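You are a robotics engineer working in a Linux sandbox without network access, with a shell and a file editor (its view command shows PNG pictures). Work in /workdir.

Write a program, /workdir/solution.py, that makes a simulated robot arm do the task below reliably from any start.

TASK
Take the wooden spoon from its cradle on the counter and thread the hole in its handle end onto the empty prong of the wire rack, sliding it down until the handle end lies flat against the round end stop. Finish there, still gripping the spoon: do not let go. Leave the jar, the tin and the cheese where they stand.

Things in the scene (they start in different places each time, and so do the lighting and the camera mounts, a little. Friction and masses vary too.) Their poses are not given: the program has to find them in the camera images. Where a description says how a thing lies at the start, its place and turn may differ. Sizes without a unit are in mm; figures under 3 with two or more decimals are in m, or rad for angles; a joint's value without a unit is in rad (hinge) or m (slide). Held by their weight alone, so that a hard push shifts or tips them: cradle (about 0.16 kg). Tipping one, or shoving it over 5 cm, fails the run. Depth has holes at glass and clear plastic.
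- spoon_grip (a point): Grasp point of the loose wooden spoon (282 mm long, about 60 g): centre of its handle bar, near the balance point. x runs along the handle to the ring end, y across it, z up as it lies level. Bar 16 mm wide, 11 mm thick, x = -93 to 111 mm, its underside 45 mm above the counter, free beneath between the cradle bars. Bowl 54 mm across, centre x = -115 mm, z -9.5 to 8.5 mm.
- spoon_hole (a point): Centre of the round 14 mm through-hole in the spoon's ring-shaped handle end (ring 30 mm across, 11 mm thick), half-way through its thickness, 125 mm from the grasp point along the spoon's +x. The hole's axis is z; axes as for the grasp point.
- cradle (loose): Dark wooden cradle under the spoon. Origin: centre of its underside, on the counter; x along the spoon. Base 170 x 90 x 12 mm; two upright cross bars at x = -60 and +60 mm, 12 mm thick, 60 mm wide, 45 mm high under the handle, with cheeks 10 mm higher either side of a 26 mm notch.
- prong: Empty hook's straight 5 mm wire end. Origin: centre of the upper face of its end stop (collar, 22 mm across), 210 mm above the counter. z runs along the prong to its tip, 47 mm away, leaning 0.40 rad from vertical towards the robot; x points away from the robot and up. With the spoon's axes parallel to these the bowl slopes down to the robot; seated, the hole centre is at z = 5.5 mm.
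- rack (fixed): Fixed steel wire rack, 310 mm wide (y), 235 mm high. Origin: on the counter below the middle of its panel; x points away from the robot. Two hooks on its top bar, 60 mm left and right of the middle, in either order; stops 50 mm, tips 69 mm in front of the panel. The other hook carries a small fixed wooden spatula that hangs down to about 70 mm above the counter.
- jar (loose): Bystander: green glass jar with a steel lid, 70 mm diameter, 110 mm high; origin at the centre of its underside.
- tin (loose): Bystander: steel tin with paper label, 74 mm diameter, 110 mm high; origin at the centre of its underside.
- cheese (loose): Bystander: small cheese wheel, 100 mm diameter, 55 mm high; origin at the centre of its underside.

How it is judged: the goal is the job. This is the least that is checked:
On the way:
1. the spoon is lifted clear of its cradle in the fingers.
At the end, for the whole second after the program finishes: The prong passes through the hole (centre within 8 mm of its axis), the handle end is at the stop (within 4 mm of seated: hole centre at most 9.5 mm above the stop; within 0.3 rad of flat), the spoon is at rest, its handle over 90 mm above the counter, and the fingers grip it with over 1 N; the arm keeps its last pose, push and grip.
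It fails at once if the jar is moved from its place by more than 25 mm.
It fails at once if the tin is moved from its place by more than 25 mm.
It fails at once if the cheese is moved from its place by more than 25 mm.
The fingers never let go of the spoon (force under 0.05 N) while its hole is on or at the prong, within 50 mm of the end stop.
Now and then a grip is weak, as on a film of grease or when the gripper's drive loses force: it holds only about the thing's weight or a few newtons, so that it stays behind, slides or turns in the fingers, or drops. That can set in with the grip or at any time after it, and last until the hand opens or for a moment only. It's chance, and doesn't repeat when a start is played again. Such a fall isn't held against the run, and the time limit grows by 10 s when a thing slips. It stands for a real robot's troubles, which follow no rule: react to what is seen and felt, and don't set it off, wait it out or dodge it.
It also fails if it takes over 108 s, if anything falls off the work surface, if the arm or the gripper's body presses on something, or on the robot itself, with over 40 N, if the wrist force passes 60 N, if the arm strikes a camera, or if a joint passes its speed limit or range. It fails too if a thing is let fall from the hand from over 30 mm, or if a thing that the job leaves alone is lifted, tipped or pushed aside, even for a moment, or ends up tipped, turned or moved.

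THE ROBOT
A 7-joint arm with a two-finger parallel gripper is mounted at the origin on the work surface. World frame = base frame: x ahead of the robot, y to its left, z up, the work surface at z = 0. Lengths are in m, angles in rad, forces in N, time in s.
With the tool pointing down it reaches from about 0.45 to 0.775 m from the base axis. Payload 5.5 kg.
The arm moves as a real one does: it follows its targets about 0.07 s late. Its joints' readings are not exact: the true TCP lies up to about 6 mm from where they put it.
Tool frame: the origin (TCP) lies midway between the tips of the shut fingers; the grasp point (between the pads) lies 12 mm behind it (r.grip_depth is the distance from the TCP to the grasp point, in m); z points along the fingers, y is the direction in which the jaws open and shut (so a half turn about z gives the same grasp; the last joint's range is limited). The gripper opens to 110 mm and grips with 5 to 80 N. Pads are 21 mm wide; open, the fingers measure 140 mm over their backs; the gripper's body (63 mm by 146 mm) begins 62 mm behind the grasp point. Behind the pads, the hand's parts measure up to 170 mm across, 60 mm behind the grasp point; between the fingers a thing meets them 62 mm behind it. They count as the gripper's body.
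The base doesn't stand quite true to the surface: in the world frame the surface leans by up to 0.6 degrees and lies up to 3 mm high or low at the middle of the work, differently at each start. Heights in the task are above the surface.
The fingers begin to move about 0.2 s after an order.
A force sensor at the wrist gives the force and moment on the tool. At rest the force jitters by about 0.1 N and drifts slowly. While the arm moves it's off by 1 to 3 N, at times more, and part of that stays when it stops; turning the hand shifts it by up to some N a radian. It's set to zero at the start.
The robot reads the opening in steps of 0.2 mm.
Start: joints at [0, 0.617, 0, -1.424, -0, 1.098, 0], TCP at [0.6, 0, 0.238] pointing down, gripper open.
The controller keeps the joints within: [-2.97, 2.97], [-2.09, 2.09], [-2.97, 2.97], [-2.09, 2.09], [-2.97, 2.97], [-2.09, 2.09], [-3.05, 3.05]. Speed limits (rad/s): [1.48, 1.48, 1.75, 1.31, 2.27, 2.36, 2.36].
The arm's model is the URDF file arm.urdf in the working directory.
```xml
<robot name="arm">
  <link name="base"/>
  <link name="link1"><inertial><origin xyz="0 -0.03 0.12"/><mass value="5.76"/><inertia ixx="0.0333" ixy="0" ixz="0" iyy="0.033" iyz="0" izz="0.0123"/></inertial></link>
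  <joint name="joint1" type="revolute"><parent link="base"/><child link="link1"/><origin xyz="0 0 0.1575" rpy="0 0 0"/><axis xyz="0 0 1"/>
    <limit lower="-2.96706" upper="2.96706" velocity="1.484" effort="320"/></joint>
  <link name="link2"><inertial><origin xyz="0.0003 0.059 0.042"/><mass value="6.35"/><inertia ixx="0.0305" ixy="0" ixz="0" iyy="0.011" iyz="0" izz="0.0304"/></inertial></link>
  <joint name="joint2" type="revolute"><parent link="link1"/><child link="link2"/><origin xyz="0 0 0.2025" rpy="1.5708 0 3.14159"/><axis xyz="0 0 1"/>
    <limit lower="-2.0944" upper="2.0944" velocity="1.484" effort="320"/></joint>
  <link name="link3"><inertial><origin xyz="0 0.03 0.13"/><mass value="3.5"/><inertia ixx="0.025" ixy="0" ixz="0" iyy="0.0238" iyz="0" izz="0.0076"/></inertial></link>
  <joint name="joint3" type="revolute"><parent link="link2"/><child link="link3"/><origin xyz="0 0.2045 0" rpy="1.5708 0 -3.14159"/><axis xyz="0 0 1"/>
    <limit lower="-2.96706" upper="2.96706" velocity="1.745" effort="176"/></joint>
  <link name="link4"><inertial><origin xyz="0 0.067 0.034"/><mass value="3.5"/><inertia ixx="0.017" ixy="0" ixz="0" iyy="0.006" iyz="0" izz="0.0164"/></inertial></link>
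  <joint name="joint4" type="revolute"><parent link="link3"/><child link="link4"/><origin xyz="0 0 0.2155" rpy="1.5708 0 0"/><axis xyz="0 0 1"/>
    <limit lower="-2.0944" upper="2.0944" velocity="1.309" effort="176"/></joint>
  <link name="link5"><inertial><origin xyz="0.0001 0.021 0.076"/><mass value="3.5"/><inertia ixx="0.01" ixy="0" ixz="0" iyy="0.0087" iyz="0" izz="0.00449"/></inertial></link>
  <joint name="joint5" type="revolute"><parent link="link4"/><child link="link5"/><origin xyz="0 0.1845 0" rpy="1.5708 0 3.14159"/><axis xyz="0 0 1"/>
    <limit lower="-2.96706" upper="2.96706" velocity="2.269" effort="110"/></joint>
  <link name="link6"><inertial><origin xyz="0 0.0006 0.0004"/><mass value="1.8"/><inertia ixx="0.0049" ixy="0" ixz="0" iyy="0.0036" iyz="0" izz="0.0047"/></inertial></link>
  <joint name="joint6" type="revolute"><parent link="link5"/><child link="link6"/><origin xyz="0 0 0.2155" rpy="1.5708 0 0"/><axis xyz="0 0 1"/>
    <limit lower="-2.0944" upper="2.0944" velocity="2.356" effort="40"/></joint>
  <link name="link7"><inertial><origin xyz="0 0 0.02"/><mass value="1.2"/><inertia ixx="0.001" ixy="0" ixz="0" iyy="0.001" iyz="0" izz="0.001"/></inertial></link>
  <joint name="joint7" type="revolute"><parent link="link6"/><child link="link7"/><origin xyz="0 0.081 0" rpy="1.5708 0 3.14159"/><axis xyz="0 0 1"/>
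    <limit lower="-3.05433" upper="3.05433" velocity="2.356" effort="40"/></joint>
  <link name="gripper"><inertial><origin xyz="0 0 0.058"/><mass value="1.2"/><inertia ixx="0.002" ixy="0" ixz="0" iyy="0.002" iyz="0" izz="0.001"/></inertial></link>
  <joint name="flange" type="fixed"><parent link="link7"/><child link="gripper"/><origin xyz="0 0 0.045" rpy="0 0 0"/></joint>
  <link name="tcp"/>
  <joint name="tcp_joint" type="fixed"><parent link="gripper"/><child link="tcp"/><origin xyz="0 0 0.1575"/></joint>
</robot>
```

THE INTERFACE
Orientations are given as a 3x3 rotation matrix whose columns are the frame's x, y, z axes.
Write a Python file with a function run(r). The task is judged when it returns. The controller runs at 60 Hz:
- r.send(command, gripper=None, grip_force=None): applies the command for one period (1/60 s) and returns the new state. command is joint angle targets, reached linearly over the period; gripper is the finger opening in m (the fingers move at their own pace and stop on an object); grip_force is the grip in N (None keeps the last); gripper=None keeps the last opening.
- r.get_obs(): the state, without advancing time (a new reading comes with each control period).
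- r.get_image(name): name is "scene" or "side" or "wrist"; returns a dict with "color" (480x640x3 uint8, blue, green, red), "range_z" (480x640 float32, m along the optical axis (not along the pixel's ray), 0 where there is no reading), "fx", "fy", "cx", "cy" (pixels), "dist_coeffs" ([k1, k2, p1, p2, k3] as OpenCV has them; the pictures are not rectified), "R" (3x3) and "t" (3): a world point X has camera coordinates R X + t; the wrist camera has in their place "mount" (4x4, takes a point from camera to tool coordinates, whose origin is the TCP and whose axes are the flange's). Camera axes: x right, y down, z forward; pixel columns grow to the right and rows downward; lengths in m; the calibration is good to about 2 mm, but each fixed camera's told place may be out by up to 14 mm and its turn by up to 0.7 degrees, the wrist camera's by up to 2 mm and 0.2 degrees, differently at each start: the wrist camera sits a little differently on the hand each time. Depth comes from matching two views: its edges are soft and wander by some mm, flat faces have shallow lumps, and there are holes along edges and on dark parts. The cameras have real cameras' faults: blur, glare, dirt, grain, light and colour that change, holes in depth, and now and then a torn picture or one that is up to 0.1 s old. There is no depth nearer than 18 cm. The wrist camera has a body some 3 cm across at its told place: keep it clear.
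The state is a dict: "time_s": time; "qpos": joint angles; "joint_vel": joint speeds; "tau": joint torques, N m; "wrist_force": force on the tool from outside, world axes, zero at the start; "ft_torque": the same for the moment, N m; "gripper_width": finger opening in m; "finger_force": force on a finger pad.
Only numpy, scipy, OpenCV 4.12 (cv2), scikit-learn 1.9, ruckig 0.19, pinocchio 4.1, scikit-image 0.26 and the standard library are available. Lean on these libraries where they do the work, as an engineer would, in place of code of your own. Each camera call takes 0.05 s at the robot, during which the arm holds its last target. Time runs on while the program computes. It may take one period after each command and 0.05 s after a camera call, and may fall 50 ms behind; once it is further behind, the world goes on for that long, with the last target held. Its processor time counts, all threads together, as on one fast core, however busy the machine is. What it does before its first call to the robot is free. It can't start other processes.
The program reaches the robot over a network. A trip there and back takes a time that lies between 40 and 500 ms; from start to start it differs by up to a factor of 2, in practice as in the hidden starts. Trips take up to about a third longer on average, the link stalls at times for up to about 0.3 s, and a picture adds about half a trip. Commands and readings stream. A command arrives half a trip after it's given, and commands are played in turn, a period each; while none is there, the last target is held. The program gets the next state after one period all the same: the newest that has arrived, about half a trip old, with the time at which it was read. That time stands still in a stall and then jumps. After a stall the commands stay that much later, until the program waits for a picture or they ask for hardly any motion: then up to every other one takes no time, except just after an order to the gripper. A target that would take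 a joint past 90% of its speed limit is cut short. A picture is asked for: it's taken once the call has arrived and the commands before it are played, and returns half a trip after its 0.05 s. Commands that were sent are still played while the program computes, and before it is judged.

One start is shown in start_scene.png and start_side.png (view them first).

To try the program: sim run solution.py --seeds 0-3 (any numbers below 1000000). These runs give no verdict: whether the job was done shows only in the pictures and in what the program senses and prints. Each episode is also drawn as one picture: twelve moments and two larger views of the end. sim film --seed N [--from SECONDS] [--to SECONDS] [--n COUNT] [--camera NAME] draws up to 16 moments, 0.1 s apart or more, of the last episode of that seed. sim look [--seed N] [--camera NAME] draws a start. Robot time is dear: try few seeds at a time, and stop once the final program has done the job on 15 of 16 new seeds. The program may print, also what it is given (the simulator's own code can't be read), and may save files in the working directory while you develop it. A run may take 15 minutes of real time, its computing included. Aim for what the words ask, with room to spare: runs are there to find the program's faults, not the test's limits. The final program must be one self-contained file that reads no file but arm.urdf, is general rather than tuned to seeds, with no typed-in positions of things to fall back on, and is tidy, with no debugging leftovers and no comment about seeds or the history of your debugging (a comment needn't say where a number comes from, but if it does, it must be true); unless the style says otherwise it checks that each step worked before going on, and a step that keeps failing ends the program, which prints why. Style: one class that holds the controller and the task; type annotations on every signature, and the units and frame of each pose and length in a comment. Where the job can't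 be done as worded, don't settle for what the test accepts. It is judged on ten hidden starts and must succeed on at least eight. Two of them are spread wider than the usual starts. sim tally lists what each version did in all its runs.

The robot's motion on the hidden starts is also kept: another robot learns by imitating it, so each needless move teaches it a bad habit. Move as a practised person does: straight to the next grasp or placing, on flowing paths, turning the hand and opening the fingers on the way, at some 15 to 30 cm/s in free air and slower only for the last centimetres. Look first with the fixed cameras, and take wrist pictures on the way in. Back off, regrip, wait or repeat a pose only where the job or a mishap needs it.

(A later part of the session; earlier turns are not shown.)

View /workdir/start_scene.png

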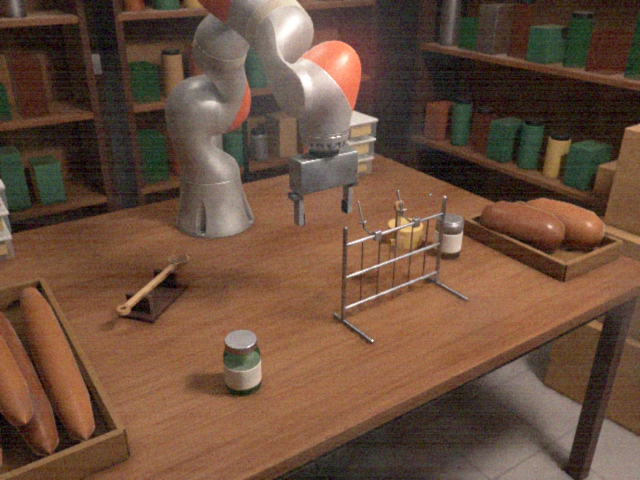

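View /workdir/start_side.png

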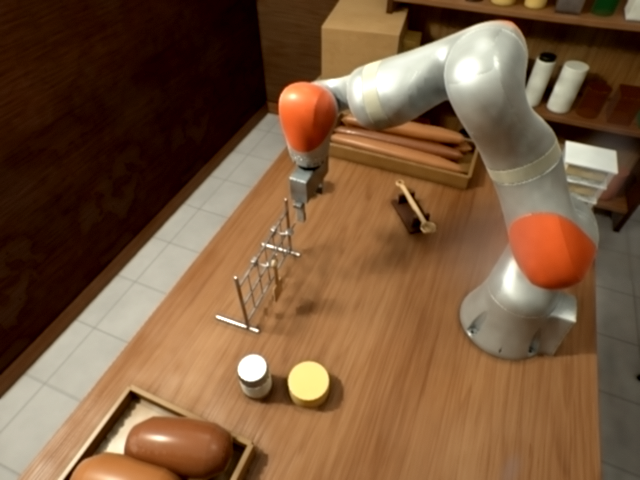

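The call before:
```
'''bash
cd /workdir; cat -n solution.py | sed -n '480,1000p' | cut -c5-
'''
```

```text
80	        weights = parts(x, y)
81	        bowl, bar, ring = (np.sum(part * ridges) for part in weights)
82	        bar_seen = np.sum(np.maximum(weights[1], 0)[top > -0.5])
83	        crest = self.local(spoon, crest[off_rack])
84	        crest = crest[self.outline_distance(crest[:, 0], crest[:, 1]) < 0]
85	        if bar < max(0.2, 0.53 * bar_seen) or max(bowl, ring) < 0.55:
86	            return None
87	        slope, height = least_squares(lambda p: p[0] * crest[:, 0] + p[1] - crest[:, 2],
88	                                      (0, np.median(crest[:, 2])), loss="cauchy", f_scale=0.002).x
89	        return self.table @ spoon @ self.pose((0, 0, height - HALF_THICKNESS), (0, -np.arctan(slope), 0))
90	
91	    def fit_spoon(self, view: View, spoon: Array) -> Array | None:
92	        """Refine a rough pose of the spoon on its upper face; None unless its ring is seen."""
93	        def moved(p: Array) -> Array:
94	            return self.pose(p[:3], (0, p[3], p[4]))
95	
96	        def misfit(p: Array, face: Array) -> Array:
97	            x, y, z = self.local(moved(p), face).T
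98	            return np.r_[np.maximum(self.outline_distance(x, y) + 0.001, 0), 0.5 * (z - HALF_THICKNESS)]
99	
00	        points = view["points"]
01	        points = points[np.all(np.abs(self.local(spoon, points)) < (0.16, 0.03, 0.02), axis=1)
02	                        & (self.local(self.table, points)[:, 2] > 0.005)]
03	        for gate in (0.007, 0.003, 0.0015):
04	            at = self.local(spoon, points)
05	            face = at[(self.outline_distance(at[:, 0], at[:, 1]) < gate) & (at[:, 0] > HANDLE_X[0] + 0.01)
06	                      & (np.abs(at[:, 2] - HALF_THICKNESS) < 0.001 + gate / 2)]
07	            if len(face) < 200:
08	                return None
09	            ring = face[:, 0] > HANDLE_X[1]
10	            sample = np.vstack([face[ring][::1 + ring.sum() // 1000], face[~ring][::1 + len(face) // 1500]])
11	            spoon = spoon @ moved(least_squares(misfit, np.zeros(5), args=(sample,), loss="soft_l1",
12	                                                f_scale=0.001, x_scale=(1, 1, 1, 10, 10), max_nfev=15).x)
13	        turns = np.linspace(0, 2 * np.pi, 24, endpoint=False)
14	        rim = np.c_[HOLE_X + 0.011 * np.cos(turns), 0.011 * np.sin(turns)]
15	        seen = np.mean(cKDTree(face[:, :2]).query(rim)[0] < 0.002)
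16	        at = self.local(spoon, points)
17	        at = at[(at[:, 2] > 0.002) & (at[:, 0] > HANDLE_X[1])]
18	        radial = np.hypot(at[:, 0] - HOLE_X, at[:, 1])
19	        in_hole = np.sum(radial < HOLE_RADIUS - 0.0015)
20	        beside = np.sum(np.abs(radial - RING_RADIUS - 0.006) < 0.003)
21	        return spoon if seen > 0.7 and in_hole < 0.06 * ring.sum() and beside < 0.2 * ring.sum() else None
22	
23	    def find_held(self, view: View) -> Array | None:
24	        """Pose of the gripped spoon in the tool frame, from its outline; None if its ring isn't seen.
25	
26	        The spoon is too near for depth and leaves a gap in it. Each row of the gap ends at
27	        the spoon's right edge and begins at its stereo shadow, which widens as it comes nearer.
28	        """
29	        rows, middle = np.arange(2, 280, 2), round(view["cx"])
30	        depth = view["range_z"][rows]
31	        right = middle + (depth[:, middle:] > 0).argmax(1)
32	        left = middle - (depth[:, middle::-1] > 0).argmax(1)
33	        ends = np.r_[depth[:, middle:].any(1), depth[:, :middle + 1].any(1)]
34	        parallax = view["fx"] * STEREO_BASE
35	        left = left - parallax / np.maximum(depth[np.arange(len(rows)), left], 0.18)
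36	        turns, radius = np.linspace(0, np.pi - 0.56, 20), 0.98 * RING_RADIUS  # the ring is faceted
37	        side = np.r_[np.c_[HOLE_X + radius * np.cos(turns), radius * np.sin(turns)],
38	                     np.c_[np.linspace(HANDLE_X[1], 0.01, 12), np.full(12, HANDLE_HALF_WIDTH)]]
39	        edges = np.vstack([np.c_[side * (1, sign), np.full(len(side), z)]
40	                           for sign in (-1, 1) for z in (-HALF_THICKNESS, HALF_THICKNESS)])
41	        pads = self.pose((0, 0, -self.robot.grip_depth))
42	
43	        def moved(p: Array) -> Array:
44	            return pads @ self.pose(turn=(0, p[3], 0)) @ np.linalg.inv(pads) @ self.held @ self.pose(p[:3])
45	
46	        def project(p: Array) -> tuple[Array, Array, Array]:
47	            at = self.local(self.mount, self.apply(moved(p), edges))
48	            pixels = cv2.projectPoints(at, np.zeros(3), np.zeros(3), view["matrix"], view["dist_coeffs"])[0]
49	            return pixels[:, 0, 0].reshape(4, -1), pixels[:, 0, 1].reshape(4, -1), at[:, 2].reshape(4, -1)
50	
51	        def misfit(p: Array) -> Array:
52	            u, v, z = project(p)
53	            rights = np.max([np.interp(rows, v[k], u[k]) for k in (0, 1)], 0)
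54	            lefts = np.min([np.interp(rows, v[k], u[k] - parallax / z[k]) for k in (2, 3)], 0)
55	            return np.where(ends, np.r_[right - 0.5 - rights, lefts - left - 0.5], 10.0)
56	
57	        def starts() -> Iterable[Array]:
58	            yield np.zeros(4)
59	            grid = [np.array([x, 0, 0, turn]) for x, turn in
60	                    product(np.arange(-0.03, 0.011, 0.004), np.arange(-0.4, 0.21, 0.05))]
61	            yield from sorted(grid, key=lambda p: np.minimum(np.abs(misfit(p)), 15).sum())[:2]
62	
63	        for start in starts():
64	            fit = least_squares(misfit, start, loss="cauchy", f_scale=1.5, x_scale=(1, 1, 1, 10), max_nfev=30)
65	            # Other shadows may widen the gap, but nothing makes it narrower than the spoon.
66	            excess = fit.fun.reshape(2, -1)
67	            tip_row, neck_row = project(fit.x)[1][1, [0, len(turns) - 1]]
68	            ring, bar = (rows > tip_row) & (rows < neck_row), rows > neck_row
69	            matched = np.abs(excess[0]) < 3
70	            if min(matched[ring].sum(), matched[bar].sum() / 3) >= 12 and np.mean(excess[:, ring | bar] < -4) < 0.08:
71	                return moved(fit.x)
72	        return None
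73	
74	    def find_prong(self, view: View) -> bool:
75	        """Refine the poses of rack and prong from a wrist picture; False if it shows too little."""
76	        counter = self.counter(view["points"])
77	        rack = counter @ self.pose((*self.local(counter, self.rack[:3, 3])[:2], 0),
78	                                   (0, 0, np.arctan2(self.rack[1, 0], self.rack[0, 0])))
79	        at = self.local(rack, view["points"])
80	        points = view["points"][(np.abs(at[:, 0] + 0.03) < 0.09) & (np.abs(at[:, 1]) < 0.2) & (at[:, 2] > 0.1)]
81	
82	        # The tip is the highest thing about the hook, and gives the fit its start.
83	        at = self.local(rack, points)
84	        tip = self.apply(self.prong_on(np.eye(4)), np.array([0, 0, PRONG_LENGTH - 0.007]))
85	        high = at[(np.linalg.norm((at - tip)[:, :2], axis=1) < 0.06) & (np.abs(at[:, 2] - tip[2]) < 0.007)]
86	        if len(high) < 10:
87	            return False
88	        tip_seen = self.apply(rack, np.median(high, axis=0))  # m, world
89	
90	        def anchored(rack: Array) -> Array:
91	            return rack @ self.pose((*(self.local(rack, tip_seen) - tip)[:2], 0))
92	
93	        def rack_misfit(p: Array, sample: Array) -> Array:
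94	            return self.rod_distance(self.local(rack @ self.pose((*p[:2], 0), (0, 0, p[2])), sample), RACK_RODS)
95	
96	        rack, few = anchored(rack), points[::1 + len(points) // 1200]
97	        few = few[self.local(rack, few)[:, 0] > STOP_X + 0.015]
98	        for gate in (0.012, 0.004):
99	            sample = few[rack_misfit(np.zeros(3), few) < gate]
00	            if len(sample) < 50:
01	                return False
02	            p = least_squares(rack_misfit, np.zeros(3), args=(sample,), loss="cauchy", f_scale=gate / 4,
03	                              x_scale=(1, 1, 10), max_nfev=10).x
04	            rack = anchored(rack @ self.pose((*p[:2], 0), (0, 0, p[2])))
05	
06	        # The rack gives the prong's direction; its own wire and collar give its place.
07	        prong = self.prong_on(rack)
08	        facing = self.local(prong, view["pose"][:3, 3])[:2]
09	        facing *= PRONG_RADIUS / np.linalg.norm(facing)  # m, prong frame: the wire's side that is seen
10	
11	        def hook_misfit(p: Array, wire: Array, collar: Array) -> Array:
12	            outside = np.maximum(np.linalg.norm(collar[:, :2] - p[:2], axis=1) - COLLAR_RADIUS + 0.001, 0)
13	            return np.r_[0.4 * (wire[:, :2] - p[:2] - facing).ravel(), outside, collar[:, 2] - p[2]]
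14	
15	        for gate in (0.012, 0.005, 0.002):
16	            at = self.local(prong, points)
17	            radial = np.hypot(at[:, 0], at[:, 1])
18	            wire = at[(radial < PRONG_RADIUS + gate) & (at[:, 2] > 0.008) & (at[:, 2] < PRONG_LENGTH - 0.003)]
19	            collar = at[(radial < COLLAR_RADIUS + gate) & (np.abs(at[:, 2]) < min(gate, 0.007))]
20	            if len(wire) < 40 or len(collar) < 150:
21	                return False
22	            prong = prong @ self.pose(least_squares(hook_misfit, np.zeros(3), args=(wire, collar),
23	                                                    loss="soft_l1", f_scale=0.001).x)
24	        self.prong, self.rack = prong, prong @ np.linalg.inv(self.prong_on(np.eye(4)))
25	        return True
26	
27	    # ------------------------------------------------------------------ choices
28	
29	    def choose_swing(self, held: Array) -> float | None:
30	        """Least turn (rad) about the prong at which the arm can thread a spoon held so (tool frame)."""
31	        for swing in (0.0, -0.2, 0.2, -0.4, 0.4, -0.6, 0.6, -0.8, 0.8, -1.0, 1.0):
32	            tools = [self.threaded(held, swing, z) for z in (HALF_THICKNESS, 0.08)]
33	            if all(map(self.reachable, tools)) and self.rack_clearance(tools) > 0.006:
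34	                return swing
35	        return None
36	
37	    def free_grasp(self, spoon: Array, along: float, lean: float, points: Array | None) -> Array | None:
38	        """Deepest grasp (tool pose, spoon frame) at x = along (m) and lean (rad) that meets nothing.
39	
40	        spoon is the spoon's pose; points (m, world) are on the things round it, if these are known.
41	        """
42	        for above in (0, 0.004, 0.007, 0.009, 0.0105, 0.012, 0.0135):  # m
43	            grasp = self.grasp(along, lean, above)
44	            if points is None:
45	                return grasp
46	            if self.tip_height(spoon @ grasp) < 0.0025:
47	                continue
48	            at = self.local(spoon @ grasp, points)
49	            fingers = (np.abs(at[:, 0]) < 0.013) & (np.abs(np.abs(at[:, 1]) - 0.028) < 0.015) & (at[:, 2] < 0.002)
50	            body = np.linalg.norm(at[at[:, 2] < -0.06, None] - HAND_SPHERES[:, :3], axis=2) < HAND_SPHERES[:, 3]
51	            if fingers.sum() + body.any(1).sum() <= 10:
52	                return grasp
53	        return None
54	
55	    def choose_grasp(self, spoon: Array, points: Array | None = None) -> Array | None:
56	        """Tool pose in the spoon frame that suits both the prong and a pick at the spoon's pose.
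57	
58	        points (m, world), if given, are what the hand has to keep clear of.
59	        """
60	        best, best_cost = None, np.inf
61	        for along, lean in product(GRIP_X + np.array([0, -0.008, 0.012, 0.027, 0.042, 0.057]),
62	                                   GRIP_LEAN + np.array([0, 0.07, -0.1, 0.14, -0.2, 0.2, -0.3])):
63	            cost = 20 * abs(along - GRIP_X) + abs(lean - GRIP_LEAN)
64	            if cost >= best_cost or (grasp := self.free_grasp(spoon, along, lean, points)) is None:
65	                continue
66	            tools, held = [spoon @ grasp, self.overlook(spoon @ grasp)], np.linalg.inv(grasp)
67	            lifting = [self.raised(tools[0], height) for height in np.arange(0.02, 0.17, 0.02)]
68	            gap = min(self.rack_clearance(tools), self.rack_clearance(lifting, held))
69	            if gap > 0 and all(map(self.reachable, tools)) and (swing := self.choose_swing(held)) is not None:
70	                cost += abs(swing) + 40 * max(0.02 - gap, 0)
71	                if cost < best_cost:
72	                    best, best_cost = grasp, cost
73	        return best
74	
75	    def dense_clutter(self) -> Array:
76	        """The fixed cameras' points on things (m, world), without the strays along their edges."""
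77	        return self.clutter[cKDTree(self.clutter).query(self.clutter, 8)[0][:, -1] < 0.012]
78	
79	    def free_places(self, spoon: Array) -> Iterator[Array]:
80	        """Poses for the spoon on bare counter, where it is easy to grip; nearest a given pose first."""
81	        clutter = self.dense_clutter()
82	        footprints, things = cKDTree(clutter[:, :2]), cKDTree(clutter)
83	        axis = np.c_[np.linspace(-0.18, 0.16, 12), np.zeros((12, 2))]  # m, spoon frame
84	        places = [self.table @ self.pose((x, y, 0.007), (0, 0, np.arctan2(y, x) + turn)) for x, y, turn in
85	                  product(np.arange(0.3, 0.6, 0.03), np.arange(-0.39, 0.4, 0.03), np.arange(-1.6, 1.7, 0.4))]
86	        ends = self.apply(spoon, axis[[0, -1]])
87	        for place in sorted(places, key=lambda p: np.sum((self.apply(p, axis[[0, -1]]) - ends)[:, :2] ** 2)):
88	            if footprints.query(self.apply(place, axis)[:, :2])[0].min() > 0.075:
89	                tool = place @ self.grasp(GRIP_X, GRIP_LEAN)
90	                tools = [tool, self.overlook(tool), self.raised(tool, 0.16)]
91	                centres, radii = self.spheres(tools[:1], None)
92	                gap = min(self.rack_clearance(tools), np.min(things.query(centres)[0] - radii))
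93	                if gap > 0.035 and all(map(self.reachable, tools)):
94	                    yield place
95	
96	    def overlook(self, tool: Array) -> Array:
97	        """Tool pose on the way in to a grasp pose, from which the wrist camera has depth on the spoon."""
98	        tools = [tool @ self.pose(turn=(0, -upright, 0)) @ self.pose((-0.02, 0, -0.14)) for upright in (0, 0.2, 0.4)]
99	        return next(filter(self.reachable, tools), tools[0])
00	
01	    def put_down_pose(self, spoon: Array, grasp: Array) -> Array:
02	        """Tool pose at which to let go over a pose of the spoon, held with a grasp (spoon frame).
03	
04	        The fingertips stay just above the lying handle, in case it slips out and they shut.
05	        """
06	        tool = spoon @ grasp
07	        top = self.local(self.table, spoon[:3, 3])[2] + HALF_THICKNESS
08	        return self.raised(tool, top + 0.0035 - self.tip_height(tool))
09	
10	    # ------------------------------------------------------------------ task
11	
12	    def move_empty(self, goal: Array, opening: float) -> None:
13	        """Bring the empty hand to a tool pose, setting the fingers' opening (m) once it is clear."""
14	        for _ in range(3):
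15	            now = self.fk(self.q)
16	            if np.abs(goal - now).max() < 0.005:
17	                return
18	            hemmed_in = now[2, 3] < 0.12 or self.rack_clearance([now]) < 0.06
19	            targets = self.transfer(goal, 0.05 if hemmed_in else 0.0)
20	            lead = 0.0 if targets is None else 0.6 * len(targets) * PERIOD
21	            if self.play(targets, self.bumped, opening, lead):
22	                return
23	            self.settle()
24	            if self.bumped():
25	                break
26	        raise RuntimeError("the hand ran into something")
27	
28	    def sight(self, rough: Array) -> tuple[Array, Array] | None:
29	        """Go in over a rough pose of the spoon; returns its exact pose and a grasp (spoon frame)."""
30	        misses = 0
31	        for _ in range(5):
32	            if (grasp := self.choose_grasp(rough)) is not None:
33	                self.move_empty(self.overlook(rough @ grasp), OPENING)
34	                view = self.look("wrist")
35	                headings = np.arctan2(rough[1, 0], rough[0, 0]) + np.arange(-0.2, 0.21, 0.05)
36	                found = self.spot_spoon(view, rough[:3, 3], 0.055, headings)
37	                if found is None or (spoon := self.fit_spoon(view, found)) is None:
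38	                    found = self.spot_spoon(view, rough[:3, 3], 0.14, ALL_HEADINGS)
39	                    if found is None and (misses := misses + 1) == 2:
40	                        return None
41	                    rough = rough if found is None else found
42	                    continue
43	                if (grasp := self.choose_grasp(spoon, self.nearby)) is not None:
44	                    return spoon, grasp
45	                rough = spoon
46	            if self.nearby is None or (rough := self.draw_out(rough)) is None:
47	                return None
48	        return None
49	
50	    def draw_out(self, spoon: Array) -> Array | None:
51	        """Move the spoon from a pose where it can't be gripped for the prong; returns its new pose."""
52	        print("The spoon lies awkwardly; drawing it out first.")
53	        points = np.vstack([self.nearby[::3], self.dense_clutter()])
54	        at = self.local(spoon, points)
55	        own = np.minimum(self.outline_distance(at[:, 0], at[:, 1]),
56	                         np.hypot(at[:, 0] - BOWL_X, at[:, 1]) - BOWL_RADIUS) < 0.012
57	        things = cKDTree(points[~own | (at[:, 2] > 0.02)])
58	        options = []
59	        for along, lean in product(np.arange(-0.075, 0.1, 0.015), np.arange(-0.3, 0.5, 0.15)):
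60	            tool = spoon @ self.grasp(along, lean, 0.01)
61	            tools = [tool, self.raised(tool, 0.05), tool @ self.pose((0, 0, -0.12))]
62	            if (gap := self.rack_clearance(tools)) > 0.003 and all(map(self.reachable, tools)):
63	                options.append((abs(along) / 4 + abs(lean) / 50 - min(gap, 0.03), along, lean))
64	        grasps = (self.free_grasp(spoon, along, lean, self.nearby) for _, along, lean in sorted(options))
65	        if (grasp := next((g for g in grasps if g is not None), None)) is None:
66	            raise RuntimeError("the spoon lies where the hand cannot get at it")
67	        self.move_empty(spoon @ grasp @ self.pose((0, 0, -0.12)), OPENING)
68	        if not self.pick(spoon, grasp):
69	            return spoon
70	        for place, lift in product(islice(self.free_places(spoon), 40), (0.025, 0.07, 0.13)):
71	            goal = self.put_down_pose(place, grasp)
72	            level = self.picked_at[2, 3] + lift
73	            via = [np.r_[end[:2, 3], level] for end in (self.picked_at, self.picked_at, goal, goal)]
74	            tools = self.curve(goal, via, (0.2, 0.85))
75	            centres, radii = self.spheres([t for t in tools[::3] if t[2, 3] > level - 0.008], self.held)
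76	            if (self.rack_clearance(tools[6::3], self.held) > 0.002 and np.all(things.query(centres)[0] > radii)
77	                    and (targets := self.trajectory(tools, 0.15, (0.01, NEAR_SPEED))) is not None):
78	                self.play(targets, lambda: self.empty() or self.bumped())
79	                fell = self.empty()
80	                self.release()
81	                return None if fell else place
82	        raise RuntimeError("there is no way to draw the spoon out")
83	
84	    def search(self) -> tuple[Array, Array]:
85	        """Look for a spoon that isn't where it should be; returns its pose and a grasp (spoon frame)."""
86	        here, source = self.fk(np.array(self.state["qpos"]))[:2, 3], self.picked_at[:2, 3]
87	        for place in (here, source, (here + source) / 2, here + (0, 0.2), here - (0.15, 0), here + (0.15, 0)):
88	            outwards, reach = np.arctan2(place[1], place[0]), np.clip(np.linalg.norm(place) - 0.02, 0.43, 0.7)
89	            tool = self.pose(turn=(0, 0, outwards)) @ self.pose((reach, 0, 0.33), (0, np.pi, 0))
90	            self.move_empty(tool, 0.11)
91	            rough = self.spot_spoon(self.look("wrist"), place, 0.18, ALL_HEADINGS)
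92	            if rough is not None and (found := self.sight(rough)) is not None:
93	                return found
94	        raise RuntimeError("the spoon is nowhere to be seen")
95	
96	    def pick(self, spoon: Array, grasp: Array) -> bool:
97	        """Grip the spoon at its pose with a grasp (spoon frame); True if the grip is firm."""
98	        self.picked_at = spoon @ grasp
99	        via = [self.apply(self.picked_at, np.array([0, 0, z])) for z in (-0.08, -0.04)]
00	        targets = self.trajectory(self.curve(self.picked_at, via, (0, 0.6)), 0.22, (0.015, NEAR_SPEED))
01	        if self.play(targets, self.bumped, 0.0, 0.2):
02	            self.hold(1.6, lambda: self.gripping() or self.empty())
03	        if self.gripping():
04	            self.held = np.linalg.inv(grasp)
05	        else:
06	            self.release()
07	        return self.held is not None
08	
09	    def release(self) -> None:
10	        """Open the fingers where the hand is."""
11	        self.send(self.q, OPENING)
12	        self.hold(1.5, lambda: self.state["gripper_width"] > OPENING - 0.01)
13	        self.held = None
14	
15	    def hole_shift(self, before: Array, after: Array) -> Array:
16	        """How far (m, spoon frame) the hole moves between two poses of the spoon in the tool frame."""
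17	        hole = np.array([HOLE_X, 0, 0])
18	        return self.local(before, self.apply(after, hole)) - hole
19	
20	    def check_grip(self, view: View) -> bool:
21	        """Update the spoon's pose in the hand from a wrist picture; False if it needs a new grip."""
22	        seen = self.find_held(view)
23	        if seen is not None:
24	            shift = self.hole_shift(self.held, seen)
25	            if np.all(np.abs(shift) < (0.002, 0.004, 0.004)):
26	                self.held = self.held @ self.pose((0, shift[1], 0))
27	                return True
28	        if (again := self.find_held(self.look("wrist"))) is None:
29	            return False
30	        if seen is None and (seen := self.find_held(self.look("wrist"))) is None:
31	            return False
32	        self.held = again
33	        at_rest = np.all(np.abs(self.hole_shift(seen, again)) < (0.001, 0.001, 0.0015))
34	        return at_rest and -again[2, 2] > np.cos(0.52) and self.choose_swing(again) is not None
35	
36	    def carry(self, attempt: int) -> bool:
37	        """Bring the spoon to where the wrist camera sees the prong beside it; False if the grip fails."""
38	        tool = self.threaded(self.held, self.choose_swing(self.held) or 0.0, HALF_THICKNESS)
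39	        stop_seen_at = np.array([0.068 + 0.012 * attempt, -0.06, 0.255])  # m, camera frame
40	        tool[:3, 3] = self.prong[:3, 3] - tool[:3, :3] @ self.apply(self.mount, stop_seen_at)
41	        targets = self.transfer(tool, np.clip(0.19 - self.fk(self.q)[2, 3], 0, 0.14))
42	        return targets is not None and self.play(targets, lambda: not self.gripping())
43	
44	    def thread(self) -> str:
45	        """Slide the ring down the prong to the stop; returns "seated", "blocked" or "loose"."""
46	        swing, unloaded = self.choose_swing(self.held), np.array(self.state["wrist_force"])
47	        if swing is None:
48	            return "loose"
49	
50	        def hole(held: Array) -> Array:
51	            spoon = self.fk(np.array(self.state["qpos"])) @ held
52	            return self.local(self.prong, self.apply(spoon, np.array([HOLE_X, 0, 0])))
53	
54	        def blocked() -> bool:
55	            return 0.015 < hole(self.held)[2] < 0.055 and np.linalg.norm(self.force - unloaded) > 3.0
56	
57	        via = [self.threaded(self.held, swing, z)[:3, 3] for z in (0.10, 0.075, 0.05)]
58	        outcome = "loose"
59	        for push in (0.001, 0.0025, 0.004, 0.0055):  # m past the seat as seen
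60	            tools = self.curve(self.threaded(self.held, swing, HALF_THICKNESS - push), via, (0, 0.5))
61	            targets = self.trajectory(tools, 0.22 if via else SLIDE_SPEED, (0.055, SLIDE_SPEED))
62	            via = []
63	            if not self.play(targets, lambda: blocked() or not self.gripping()):
64	                outcome = "blocked"
65	                break
66	            self.settle()
67	            if (self.force - unloaded) @ self.prong[:3, 2] > 1.0:
68	                view = self.look("wrist")
69	                seen = self.find_held(view)
70	                seen = self.find_held(self.look("wrist")) if seen is None else seen
71	                on_stop = seen is not None and np.all(np.abs(hole(seen) - (0, 0, HALF_THICKNESS)) < 0.006)
72	                if on_stop and self.gripping() and (self.state["wrist_force"] - unloaded) @ self.prong[:3, 2] > 0.6:
73	                    return "seated"
74	                outcome = "blocked"
75	                break
76	        now = self.fk(self.q)
77	        height = self.local(self.prong, self.apply(now @ self.held, np.array([HOLE_X, 0, 0])))[2]
78	        clear = self.pose(max(0.085 - height, 0.01) * self.prong[:3, 2]) @ now
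79	        self.play(self.trajectory(self.curve(clear), 0.1))
80	        return outcome
81	
82	    def hang(self) -> bool:
83	        """Carry the gripped spoon to the prong and seat it; False if it needs a new grip first."""
84	        unseen = 0
85	        for attempt in range(4):
86	            if not self.carry(attempt % 3):
87	                self.settle()
88	                if not self.gripping():
89	                    return False
90	                continue
91	            view = self.look("wrist")
92	            if not self.gripping() or not self.check_grip(view):
93	                return False
94	            if not self.find_prong(view):
95	                if (unseen := unseen + 1) == 3:
96	                    raise RuntimeError("the wrist camera does not find the prong")
97	                continue
98	            outcome = self.thread()
99	            if outcome == "seated":
00	                return True
01	            print(f"Threading stopped: the spoon was {outcome}.")
02	            if outcome == "loose" or not self.gripping():
03	                return False
04	        return False
05	
06	    def lay_down(self, source: Array) -> Array | None:
07	        """Put a slipping spoon down and let go; returns its rough pose, or None if that is unknown.
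08	
09	        source is the pose it was picked from; it goes back there if the hand is still above it.
10	        """
11	        here = self.fk(self.q)
12	        if np.linalg.norm((here - self.picked_at)[:2, 3]) < 0.06 and here[2, 3] < 0.25:
13	            tool = self.put_down_pose(source, np.linalg.inv(source) @ self.picked_at)
14	            if not self.empty() and (drop := here[2, 3] - tool[2, 3]) > 0:
15	                tools = self.curve(tool, [self.raised(tool, drop / 2)[:3, 3]])
16	                self.play(self.trajectory(tools, 0.15, (0.02, NEAR_SPEED)), lambda: self.empty() or self.bumped())
17	            self.release()
18	            return source
19	        # Coming in forwards lets a dangling bowl trail behind and the spoon flatten out.
20	        for place in () if self.empty() else self.free_places(here @ self.held):
21	            tool = self.put_down_pose(place, self.grasp(GRIP_X, GRIP_LEAN))
22	            above = self.raised(self.pose(-0.08 * place[:3, 0]) @ tool, 0.2)
23	            if self.reachable(above) and (targets := self.transfer(above, 0.0)) is not None:
24	                via = [self.raised(tool, 0.06)[:3, 3] - 0.05 * place[:3, 0]]
25	                if not self.play(targets, self.empty):
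26	                    break
27	                self.play(self.trajectory(self.curve(tool, via), 0.15, (0.03, NEAR_SPEED)), self.bumped)
28	                self.release()
29	                return place
30	        if not self.empty():
31	            raise RuntimeError("there is no free place to lay the spoon down")
32	        self.held = None
33	        return None
34	
35	    def execute(self) -> None:
36	        """Do the task; raises RuntimeError with the reason if a step keeps failing."""
37	        rough = next((pose for _ in range(3) if (pose := self.survey()) is not None), None)
38	        if rough is None:
39	            raise RuntimeError("the fixed cameras do not find the rack, its empty hook and the spoon")
40	        self.picked_at = rough @ self.grasp(GRIP_X, GRIP_LEAN)
41	        for _ in range(5):
42	            rough, grasp = (rough is not None and self.sight(rough)) or self.search()
43	            if not self.pick(rough, grasp):
44	                print("The fingers did not get a firm grip; trying again.")
45	            elif self.hang():
46	                return
47	            else:
48	                print("The spoon fell." if self.empty() else "The spoon needs a new grip.")
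49	                rough = self.lay_down(rough)
50	        raise RuntimeError("the spoon was not seated in five grips")
51	
52	
53	def run(r: Any) -> None:
54	    """Entry point: r is the robot's interface."""
55	    try:
56	        SpoonThreader(r).execute()
57	        print("The spoon is seated on the prong.")
58	    except RuntimeError as reason:
59	        print(f"Gave up: {reason}.")
```

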